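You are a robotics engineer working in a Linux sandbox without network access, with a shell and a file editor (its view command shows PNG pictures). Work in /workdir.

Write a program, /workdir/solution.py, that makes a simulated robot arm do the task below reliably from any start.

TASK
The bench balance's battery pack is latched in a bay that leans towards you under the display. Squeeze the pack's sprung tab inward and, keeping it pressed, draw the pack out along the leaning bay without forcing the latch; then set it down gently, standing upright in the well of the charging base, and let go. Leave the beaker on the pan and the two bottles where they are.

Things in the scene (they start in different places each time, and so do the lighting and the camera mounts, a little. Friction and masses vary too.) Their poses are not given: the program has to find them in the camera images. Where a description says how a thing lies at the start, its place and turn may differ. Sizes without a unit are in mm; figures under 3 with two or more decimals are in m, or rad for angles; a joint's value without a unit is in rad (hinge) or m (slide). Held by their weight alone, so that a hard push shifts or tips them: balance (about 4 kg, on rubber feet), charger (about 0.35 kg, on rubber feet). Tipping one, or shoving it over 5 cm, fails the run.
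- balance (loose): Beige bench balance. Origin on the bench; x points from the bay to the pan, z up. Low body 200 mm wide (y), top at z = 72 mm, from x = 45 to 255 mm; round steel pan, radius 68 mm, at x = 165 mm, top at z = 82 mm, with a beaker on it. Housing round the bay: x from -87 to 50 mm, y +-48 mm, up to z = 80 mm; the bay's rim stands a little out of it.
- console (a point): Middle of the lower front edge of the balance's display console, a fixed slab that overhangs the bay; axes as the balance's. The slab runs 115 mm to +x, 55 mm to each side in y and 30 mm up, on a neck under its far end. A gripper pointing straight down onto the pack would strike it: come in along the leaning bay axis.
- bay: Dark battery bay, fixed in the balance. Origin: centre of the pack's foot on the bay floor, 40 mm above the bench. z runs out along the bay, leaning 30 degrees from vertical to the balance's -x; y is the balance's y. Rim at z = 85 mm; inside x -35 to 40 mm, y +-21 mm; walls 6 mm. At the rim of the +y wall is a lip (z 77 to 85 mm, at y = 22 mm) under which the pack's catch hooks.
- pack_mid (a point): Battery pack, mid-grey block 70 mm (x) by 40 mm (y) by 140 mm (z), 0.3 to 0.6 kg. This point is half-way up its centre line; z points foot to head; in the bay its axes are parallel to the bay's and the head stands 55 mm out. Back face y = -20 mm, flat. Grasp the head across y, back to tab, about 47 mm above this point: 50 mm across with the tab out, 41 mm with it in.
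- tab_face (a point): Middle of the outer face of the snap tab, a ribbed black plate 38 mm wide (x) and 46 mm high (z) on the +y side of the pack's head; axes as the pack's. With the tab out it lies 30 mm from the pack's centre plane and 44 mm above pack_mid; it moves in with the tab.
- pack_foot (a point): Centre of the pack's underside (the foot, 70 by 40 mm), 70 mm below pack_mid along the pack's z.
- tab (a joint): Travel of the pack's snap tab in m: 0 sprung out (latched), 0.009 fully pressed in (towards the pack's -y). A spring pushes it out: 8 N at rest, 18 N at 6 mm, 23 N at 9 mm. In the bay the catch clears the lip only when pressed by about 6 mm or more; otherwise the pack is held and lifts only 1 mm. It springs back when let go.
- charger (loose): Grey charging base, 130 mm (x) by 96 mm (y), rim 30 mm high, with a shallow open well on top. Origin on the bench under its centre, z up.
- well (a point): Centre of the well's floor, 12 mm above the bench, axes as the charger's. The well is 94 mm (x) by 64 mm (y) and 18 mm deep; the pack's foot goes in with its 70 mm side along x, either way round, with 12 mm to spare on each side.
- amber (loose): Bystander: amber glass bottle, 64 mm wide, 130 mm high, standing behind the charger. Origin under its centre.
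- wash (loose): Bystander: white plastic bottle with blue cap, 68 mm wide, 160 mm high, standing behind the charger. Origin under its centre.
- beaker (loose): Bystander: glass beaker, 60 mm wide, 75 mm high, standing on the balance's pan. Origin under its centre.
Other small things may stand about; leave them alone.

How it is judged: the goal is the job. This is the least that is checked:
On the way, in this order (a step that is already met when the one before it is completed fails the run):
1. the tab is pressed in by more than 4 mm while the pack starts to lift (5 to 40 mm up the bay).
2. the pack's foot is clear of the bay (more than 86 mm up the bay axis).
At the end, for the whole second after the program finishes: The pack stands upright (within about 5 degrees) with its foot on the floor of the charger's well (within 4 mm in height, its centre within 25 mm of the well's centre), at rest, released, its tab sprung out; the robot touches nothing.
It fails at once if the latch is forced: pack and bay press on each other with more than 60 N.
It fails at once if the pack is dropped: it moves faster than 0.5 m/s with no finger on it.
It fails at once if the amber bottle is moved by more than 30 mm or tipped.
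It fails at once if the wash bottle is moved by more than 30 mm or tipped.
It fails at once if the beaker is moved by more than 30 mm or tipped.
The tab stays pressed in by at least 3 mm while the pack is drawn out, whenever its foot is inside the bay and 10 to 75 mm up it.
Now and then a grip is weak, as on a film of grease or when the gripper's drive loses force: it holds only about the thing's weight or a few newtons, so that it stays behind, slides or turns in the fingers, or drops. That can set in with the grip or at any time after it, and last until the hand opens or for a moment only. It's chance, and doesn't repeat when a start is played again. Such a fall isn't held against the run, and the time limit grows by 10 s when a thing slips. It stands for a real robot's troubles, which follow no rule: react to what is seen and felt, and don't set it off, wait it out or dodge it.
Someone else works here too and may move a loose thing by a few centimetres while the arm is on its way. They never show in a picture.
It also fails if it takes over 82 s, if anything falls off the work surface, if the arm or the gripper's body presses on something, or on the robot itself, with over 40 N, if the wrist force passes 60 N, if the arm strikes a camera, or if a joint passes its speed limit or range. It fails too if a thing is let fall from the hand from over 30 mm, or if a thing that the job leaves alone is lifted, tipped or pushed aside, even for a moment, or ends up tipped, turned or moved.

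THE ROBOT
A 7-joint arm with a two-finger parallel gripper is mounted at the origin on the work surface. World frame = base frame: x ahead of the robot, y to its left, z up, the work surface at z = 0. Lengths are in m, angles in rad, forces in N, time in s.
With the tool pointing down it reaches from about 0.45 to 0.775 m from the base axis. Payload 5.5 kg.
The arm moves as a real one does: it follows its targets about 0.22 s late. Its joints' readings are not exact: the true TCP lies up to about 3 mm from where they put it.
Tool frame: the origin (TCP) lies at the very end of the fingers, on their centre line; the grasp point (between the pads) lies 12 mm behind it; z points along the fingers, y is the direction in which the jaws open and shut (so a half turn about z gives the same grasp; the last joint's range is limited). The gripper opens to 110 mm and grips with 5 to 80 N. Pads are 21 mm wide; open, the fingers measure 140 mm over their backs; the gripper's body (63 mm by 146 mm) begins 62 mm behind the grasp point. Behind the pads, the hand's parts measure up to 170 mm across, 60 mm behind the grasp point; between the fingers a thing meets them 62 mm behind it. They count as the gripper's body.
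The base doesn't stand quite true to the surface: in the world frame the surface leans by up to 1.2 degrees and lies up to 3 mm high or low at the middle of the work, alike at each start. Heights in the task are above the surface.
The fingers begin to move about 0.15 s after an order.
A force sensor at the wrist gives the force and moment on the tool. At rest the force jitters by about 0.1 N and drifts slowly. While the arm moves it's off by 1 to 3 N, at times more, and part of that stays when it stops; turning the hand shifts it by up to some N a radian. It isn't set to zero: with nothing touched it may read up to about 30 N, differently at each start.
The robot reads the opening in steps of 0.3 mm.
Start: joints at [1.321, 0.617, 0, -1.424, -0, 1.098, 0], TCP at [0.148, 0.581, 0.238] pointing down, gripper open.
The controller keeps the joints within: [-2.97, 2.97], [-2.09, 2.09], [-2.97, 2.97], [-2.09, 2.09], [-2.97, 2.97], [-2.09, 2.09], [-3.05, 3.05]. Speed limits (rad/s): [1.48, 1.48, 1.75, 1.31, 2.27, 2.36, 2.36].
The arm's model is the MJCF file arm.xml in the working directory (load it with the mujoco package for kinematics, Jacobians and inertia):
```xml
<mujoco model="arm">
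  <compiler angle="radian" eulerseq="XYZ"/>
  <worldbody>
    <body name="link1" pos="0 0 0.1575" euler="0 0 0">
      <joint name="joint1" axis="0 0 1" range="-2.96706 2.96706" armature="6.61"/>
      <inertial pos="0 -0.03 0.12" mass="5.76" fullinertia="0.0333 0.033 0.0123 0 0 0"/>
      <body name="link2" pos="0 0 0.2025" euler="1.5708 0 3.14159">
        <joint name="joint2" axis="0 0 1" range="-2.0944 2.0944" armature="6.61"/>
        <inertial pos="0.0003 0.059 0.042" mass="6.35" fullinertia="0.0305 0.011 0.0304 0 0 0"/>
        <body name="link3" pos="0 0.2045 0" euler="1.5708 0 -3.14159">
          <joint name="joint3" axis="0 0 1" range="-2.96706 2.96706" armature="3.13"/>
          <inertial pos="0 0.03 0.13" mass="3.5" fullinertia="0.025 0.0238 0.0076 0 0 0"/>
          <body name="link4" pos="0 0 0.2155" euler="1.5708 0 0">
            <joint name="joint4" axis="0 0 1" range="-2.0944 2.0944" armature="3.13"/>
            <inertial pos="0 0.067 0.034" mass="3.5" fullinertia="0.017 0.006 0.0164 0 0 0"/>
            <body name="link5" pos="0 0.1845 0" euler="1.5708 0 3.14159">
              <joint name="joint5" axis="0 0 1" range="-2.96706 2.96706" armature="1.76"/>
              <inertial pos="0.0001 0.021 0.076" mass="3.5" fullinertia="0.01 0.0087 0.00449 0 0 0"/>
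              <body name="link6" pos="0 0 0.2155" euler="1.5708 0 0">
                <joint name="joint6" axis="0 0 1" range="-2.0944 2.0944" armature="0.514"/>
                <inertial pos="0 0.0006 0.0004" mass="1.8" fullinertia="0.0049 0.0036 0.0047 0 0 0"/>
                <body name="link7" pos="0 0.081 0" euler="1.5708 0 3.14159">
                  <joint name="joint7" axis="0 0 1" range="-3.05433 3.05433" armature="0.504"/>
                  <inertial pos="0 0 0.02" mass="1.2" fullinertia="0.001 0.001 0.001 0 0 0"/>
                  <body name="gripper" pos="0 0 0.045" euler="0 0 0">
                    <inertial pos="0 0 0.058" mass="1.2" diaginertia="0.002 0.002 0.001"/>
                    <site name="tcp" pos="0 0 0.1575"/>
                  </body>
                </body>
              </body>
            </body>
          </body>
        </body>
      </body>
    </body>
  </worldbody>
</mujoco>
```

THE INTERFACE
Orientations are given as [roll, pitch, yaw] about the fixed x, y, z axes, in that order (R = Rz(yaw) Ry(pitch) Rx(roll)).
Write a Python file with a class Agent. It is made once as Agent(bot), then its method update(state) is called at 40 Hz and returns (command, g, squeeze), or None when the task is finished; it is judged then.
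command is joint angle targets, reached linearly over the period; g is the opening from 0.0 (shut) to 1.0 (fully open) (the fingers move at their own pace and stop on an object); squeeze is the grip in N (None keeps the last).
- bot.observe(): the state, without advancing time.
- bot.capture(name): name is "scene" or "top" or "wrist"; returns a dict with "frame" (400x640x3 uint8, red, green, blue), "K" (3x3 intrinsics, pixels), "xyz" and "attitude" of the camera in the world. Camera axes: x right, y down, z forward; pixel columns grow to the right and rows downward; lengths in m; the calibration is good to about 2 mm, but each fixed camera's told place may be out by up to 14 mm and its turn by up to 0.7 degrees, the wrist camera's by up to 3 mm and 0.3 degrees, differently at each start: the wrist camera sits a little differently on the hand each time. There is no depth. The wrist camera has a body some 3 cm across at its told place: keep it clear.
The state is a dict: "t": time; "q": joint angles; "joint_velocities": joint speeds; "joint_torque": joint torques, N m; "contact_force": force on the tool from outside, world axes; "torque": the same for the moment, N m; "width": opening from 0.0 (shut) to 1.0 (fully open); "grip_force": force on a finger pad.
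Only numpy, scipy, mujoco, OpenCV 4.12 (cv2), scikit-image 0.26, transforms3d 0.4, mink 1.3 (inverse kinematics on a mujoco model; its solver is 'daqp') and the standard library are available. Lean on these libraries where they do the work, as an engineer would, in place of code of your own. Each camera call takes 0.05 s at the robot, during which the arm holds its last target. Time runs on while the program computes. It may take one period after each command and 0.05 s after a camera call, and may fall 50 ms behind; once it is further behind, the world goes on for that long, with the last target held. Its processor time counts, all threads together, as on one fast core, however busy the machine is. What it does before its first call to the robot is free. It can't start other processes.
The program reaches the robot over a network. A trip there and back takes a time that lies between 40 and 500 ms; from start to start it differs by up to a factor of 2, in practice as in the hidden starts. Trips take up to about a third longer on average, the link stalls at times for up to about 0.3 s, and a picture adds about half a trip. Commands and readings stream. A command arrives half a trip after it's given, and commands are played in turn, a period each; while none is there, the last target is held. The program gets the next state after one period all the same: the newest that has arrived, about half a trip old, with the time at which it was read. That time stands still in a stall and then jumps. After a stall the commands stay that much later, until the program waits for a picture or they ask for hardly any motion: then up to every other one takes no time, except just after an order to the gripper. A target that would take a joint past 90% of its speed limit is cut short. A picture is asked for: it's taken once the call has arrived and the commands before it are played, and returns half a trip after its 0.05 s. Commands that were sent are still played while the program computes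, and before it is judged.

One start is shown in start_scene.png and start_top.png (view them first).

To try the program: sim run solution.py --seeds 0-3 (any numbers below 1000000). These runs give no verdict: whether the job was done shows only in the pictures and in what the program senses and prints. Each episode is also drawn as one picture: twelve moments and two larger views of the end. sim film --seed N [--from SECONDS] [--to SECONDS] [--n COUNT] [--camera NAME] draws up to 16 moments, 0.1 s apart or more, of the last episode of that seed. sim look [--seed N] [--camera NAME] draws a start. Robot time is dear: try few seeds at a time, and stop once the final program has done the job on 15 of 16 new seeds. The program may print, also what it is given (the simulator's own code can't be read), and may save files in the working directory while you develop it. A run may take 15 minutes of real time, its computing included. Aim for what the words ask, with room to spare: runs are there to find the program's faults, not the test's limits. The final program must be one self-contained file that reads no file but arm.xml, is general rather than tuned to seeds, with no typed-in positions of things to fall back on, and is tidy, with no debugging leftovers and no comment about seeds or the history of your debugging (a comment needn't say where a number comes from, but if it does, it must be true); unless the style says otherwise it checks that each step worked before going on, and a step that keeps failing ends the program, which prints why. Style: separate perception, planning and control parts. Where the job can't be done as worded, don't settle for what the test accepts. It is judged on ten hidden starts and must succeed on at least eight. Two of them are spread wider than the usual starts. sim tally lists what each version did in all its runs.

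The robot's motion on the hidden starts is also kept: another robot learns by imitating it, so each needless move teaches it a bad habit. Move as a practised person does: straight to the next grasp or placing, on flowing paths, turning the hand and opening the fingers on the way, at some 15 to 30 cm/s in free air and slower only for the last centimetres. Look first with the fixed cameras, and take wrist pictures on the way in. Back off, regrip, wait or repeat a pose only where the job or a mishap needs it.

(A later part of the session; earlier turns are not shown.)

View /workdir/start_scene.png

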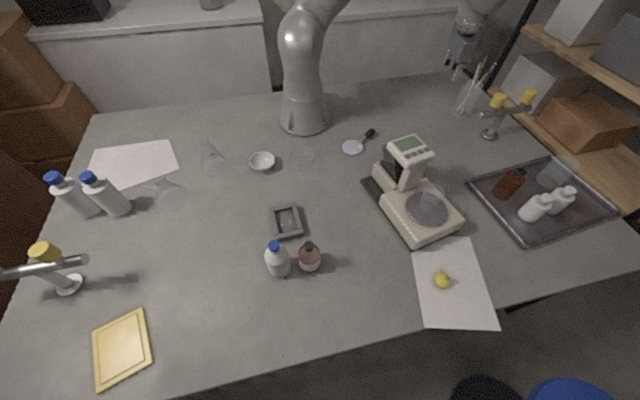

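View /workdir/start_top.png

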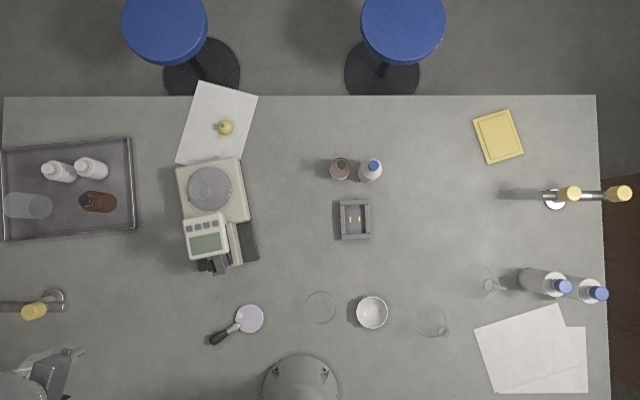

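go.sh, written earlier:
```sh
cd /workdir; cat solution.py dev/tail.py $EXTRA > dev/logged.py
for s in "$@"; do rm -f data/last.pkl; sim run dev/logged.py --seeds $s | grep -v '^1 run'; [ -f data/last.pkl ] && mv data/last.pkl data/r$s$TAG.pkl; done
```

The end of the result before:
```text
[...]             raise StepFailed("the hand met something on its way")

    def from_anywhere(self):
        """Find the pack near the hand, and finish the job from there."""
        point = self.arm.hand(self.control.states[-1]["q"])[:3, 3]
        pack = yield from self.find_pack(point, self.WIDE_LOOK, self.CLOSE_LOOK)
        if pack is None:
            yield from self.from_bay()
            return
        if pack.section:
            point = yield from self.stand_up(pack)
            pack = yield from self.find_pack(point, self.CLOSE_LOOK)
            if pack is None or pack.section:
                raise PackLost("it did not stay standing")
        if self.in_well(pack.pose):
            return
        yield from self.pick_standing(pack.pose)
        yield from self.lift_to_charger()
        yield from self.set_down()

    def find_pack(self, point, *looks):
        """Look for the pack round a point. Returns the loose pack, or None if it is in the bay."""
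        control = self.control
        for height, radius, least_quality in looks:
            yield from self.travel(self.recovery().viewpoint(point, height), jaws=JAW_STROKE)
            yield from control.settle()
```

```bash
cd /workdir && tail -n 75 solution.py; sed -n 330,345p solution.py; cat dev/go.sh; sim tally
```

```text

    def from_anywhere(self):
        """Find the pack near the hand, and finish the job from there."""
        point = self.arm.hand(self.control.states[-1]["q"])[:3, 3]
        pack = yield from self.find_pack(point, self.WIDE_LOOK, self.CLOSE_LOOK)
        if pack is None:
            yield from self.from_bay()
            return
        if pack.section:
            point = yield from self.stand_up(pack)
            pack = yield from self.find_pack(point, self.CLOSE_LOOK)
            if pack is None or pack.section:
                raise PackLost("it did not stay standing")
        if self.in_well(pack.pose):
            return
        yield from self.pick_standing(pack.pose)
        yield from self.lift_to_charger()
        yield from self.set_down()

    def find_pack(self, point, *looks):
        """Look for the pack round a point. Returns the loose pack, or None if it is in the bay."""
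        control = self.control
        for height, radius, least_quality in looks:
            yield from self.travel(self.recovery().viewpoint(point, height), jaws=JAW_STROKE)
            yield from control.settle()
            picture = self.picture()
            if np.linalg.norm(point[:2] - self.balance[:2, 3]) < 0.16 and self.look_into_bay(picture) is not None:
                return None
            charger = self.see.charger(picture, self.charger)
            self.charger = self.charger if charger is None else charger
            pack = self.see.loose_pack(picture, point, radius, least_quality, self.balance, self.charger)
            if pack is None:
                raise PackLost("it is not seen on the bench")
            point = pack.pose[:3, 3]
        return pack

    def stand_up(self, pack):
        """Take a lying pack by its head and stand it on the bench. Returns where."""
        control, recovery = self.control, self.recovery()
        for grasp in recovery.lying_grasps(pack):
            path = recovery.route(control.target, grasp @ shift(z=0.07))
            if path:
                break
        else:
            raise StepFailed("the fallen pack lies where the hand cannot take it")
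        yield from self.follow_route(path, False, jaws=pack.section[0] * MM + 0.036)
        if (yield from control.move(line(control.hand, grasp), 0.06, guard=8)):
            raise PackLost("the fingers met something beside it")
        yield from control.settle()
        control.squeeze, control.jaws = self.FIRM_GRIP, self.SHUT
        if not (yield from control.wait(1.5, until=control.gripping)):
            yield from control.open(JAW_STROKE)
            raise PackLost("the fingers did not get hold of it")
        yield from self.follow_route(recovery.stand_up(control.target, pack, self.balance), True)
        control.squeeze = self.LIGHT_GRIP
        yield from control.settle()
        yield from control.touch_down(0.03, 0.008)
        spot = control.hand[:3, 3]
        yield from control.wait(0.2)
        yield from control.open(JAW_STROKE)
        yield from control.move(line(control.hand, control.hand @ shift(z=0.07)), 0.15)
        return spot

    def pick_standing(self, pack):
        control, plan = self.control, self.plan
        grasp = plan.top_grasp(pack)
        yield from self.travel(plan.before(grasp, 0.06), jaws=self.OPEN)
        if (yield from control.move(line(control.hand, plan.before(grasp, 0)), 0.08, guard=8)):
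            raise PackLost("the fingers met something beside it")
        control.jaws = SPRUNG_WIDTH + 0.003
        yield from control.settle()
        if not (yield from self.squeeze_tab(shift(z=0.0005) @ grasp.hand)):
            yield from control.open(self.OPEN)
            raise PackLost("the fingers did not get hold of it")
        self.held = inv(control.hand) @ pack
        before, peak, after = (slope[np.arange(len(best)), best + k] for k in (-1, 0, 1))
        fraction = (0.5 * (after - before) / np.maximum(2 * peak - before - after, 1e-4)).clip(-1, 1)
        return pixels, normals, steps[best] + 0.5 * fraction, peak.clip(0), self.in_sight(pixels, hidden)


class WristPicture(Picture):
    """A wrist picture, with the hand's pose at the time and its own parts masked out."""

    def __init__(self, shot, correction, hand_in_camera, opening):
        super().__init__(shot, correction)
        self.hand, self.opening = self.told @ hand_in_camera, opening
        half = opening / MM / 2
        fingers = [box((-11, 11), (side * half, side * (half + 15)), (-12, 70)) for side in (-1, 1)]
        for solid in (*fingers, box((-32, 23), (-73, 73), (62, 70))):
            self.hidden |= self.silhouette(apply(self.hand, solid), margin=2)

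cd /workdir; cat solution.py dev/tail.py $EXTRA > dev/logged.py
for s in "$@"; do rm -f data/last.pkl; sim run dev/logged.py --seeds $s | grep -v '^1 run'; [ -f data/last.pkl ] && mv data/last.pkl data/r$s$TAG.pkl; done
version 1, dev/grab.py: 12 runs, on seeds 0-11; peak wrist force 0 N, highest fall 0 mm, largest shift of a thing to be left alone 0 mm
version 2, dev/explore.py: 1 runs, on seeds 2; peak wrist force 2 N, highest fall 0 mm, largest shift of a thing to be left alone 0 mm
version 3, dev/logged.py: 1 runs, on seeds 2; peak wrist force 60 N, highest fall 0 mm, largest shift of a thing to be left alone 0 mm
version 4, dev/logged.py: 1 runs, on seeds 2; peak wrist force 32 N, highest fall 0 mm, largest shift of a thing to be left alone 0 mm
version 5, dev/logged.py: 4 runs, on seeds 0,3,5,7; peak wrist force 45 N, highest fall 0 mm, largest shift of a thing to be left alone 0 mm
version 6, dev/logged.py: 3 runs, on seeds 0,5,7; peak wrist force 20 N, highest fall 0 mm, largest shift of a thing to be left alone 0 mm
version 7, dev/logged.py: 6 runs, on seeds 20-25; peak wrist force 35 N, highest fall 0 mm, largest shift of a thing to be left alone 0 mm
version 8, dev/logged.py: 4 runs, on seeds 0,2,22-23; peak wrist force 6 N, highest fall 68 mm, largest shift of a thing to be left alone 0 mm
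version 9, dev/logged.py: 2 runs, on seeds 2,24; peak wrist force 24 N, highest fall 90 mm, largest shift of a thing to be left alone 0 mm
version 10, dev/logged.py: 3 runs, on seeds 2,23-24; peak wrist force 23 N, highest fall 90 mm, largest shift of a thing to be left alone 0 mm
version 11, dev/logged.py: 3 runs, on seeds 20,23-24; peak wrist force 23 N, highest fall 87 mm, largest shift of a thing to be left alone 0 mm
The program as it stands hasn't run.
```

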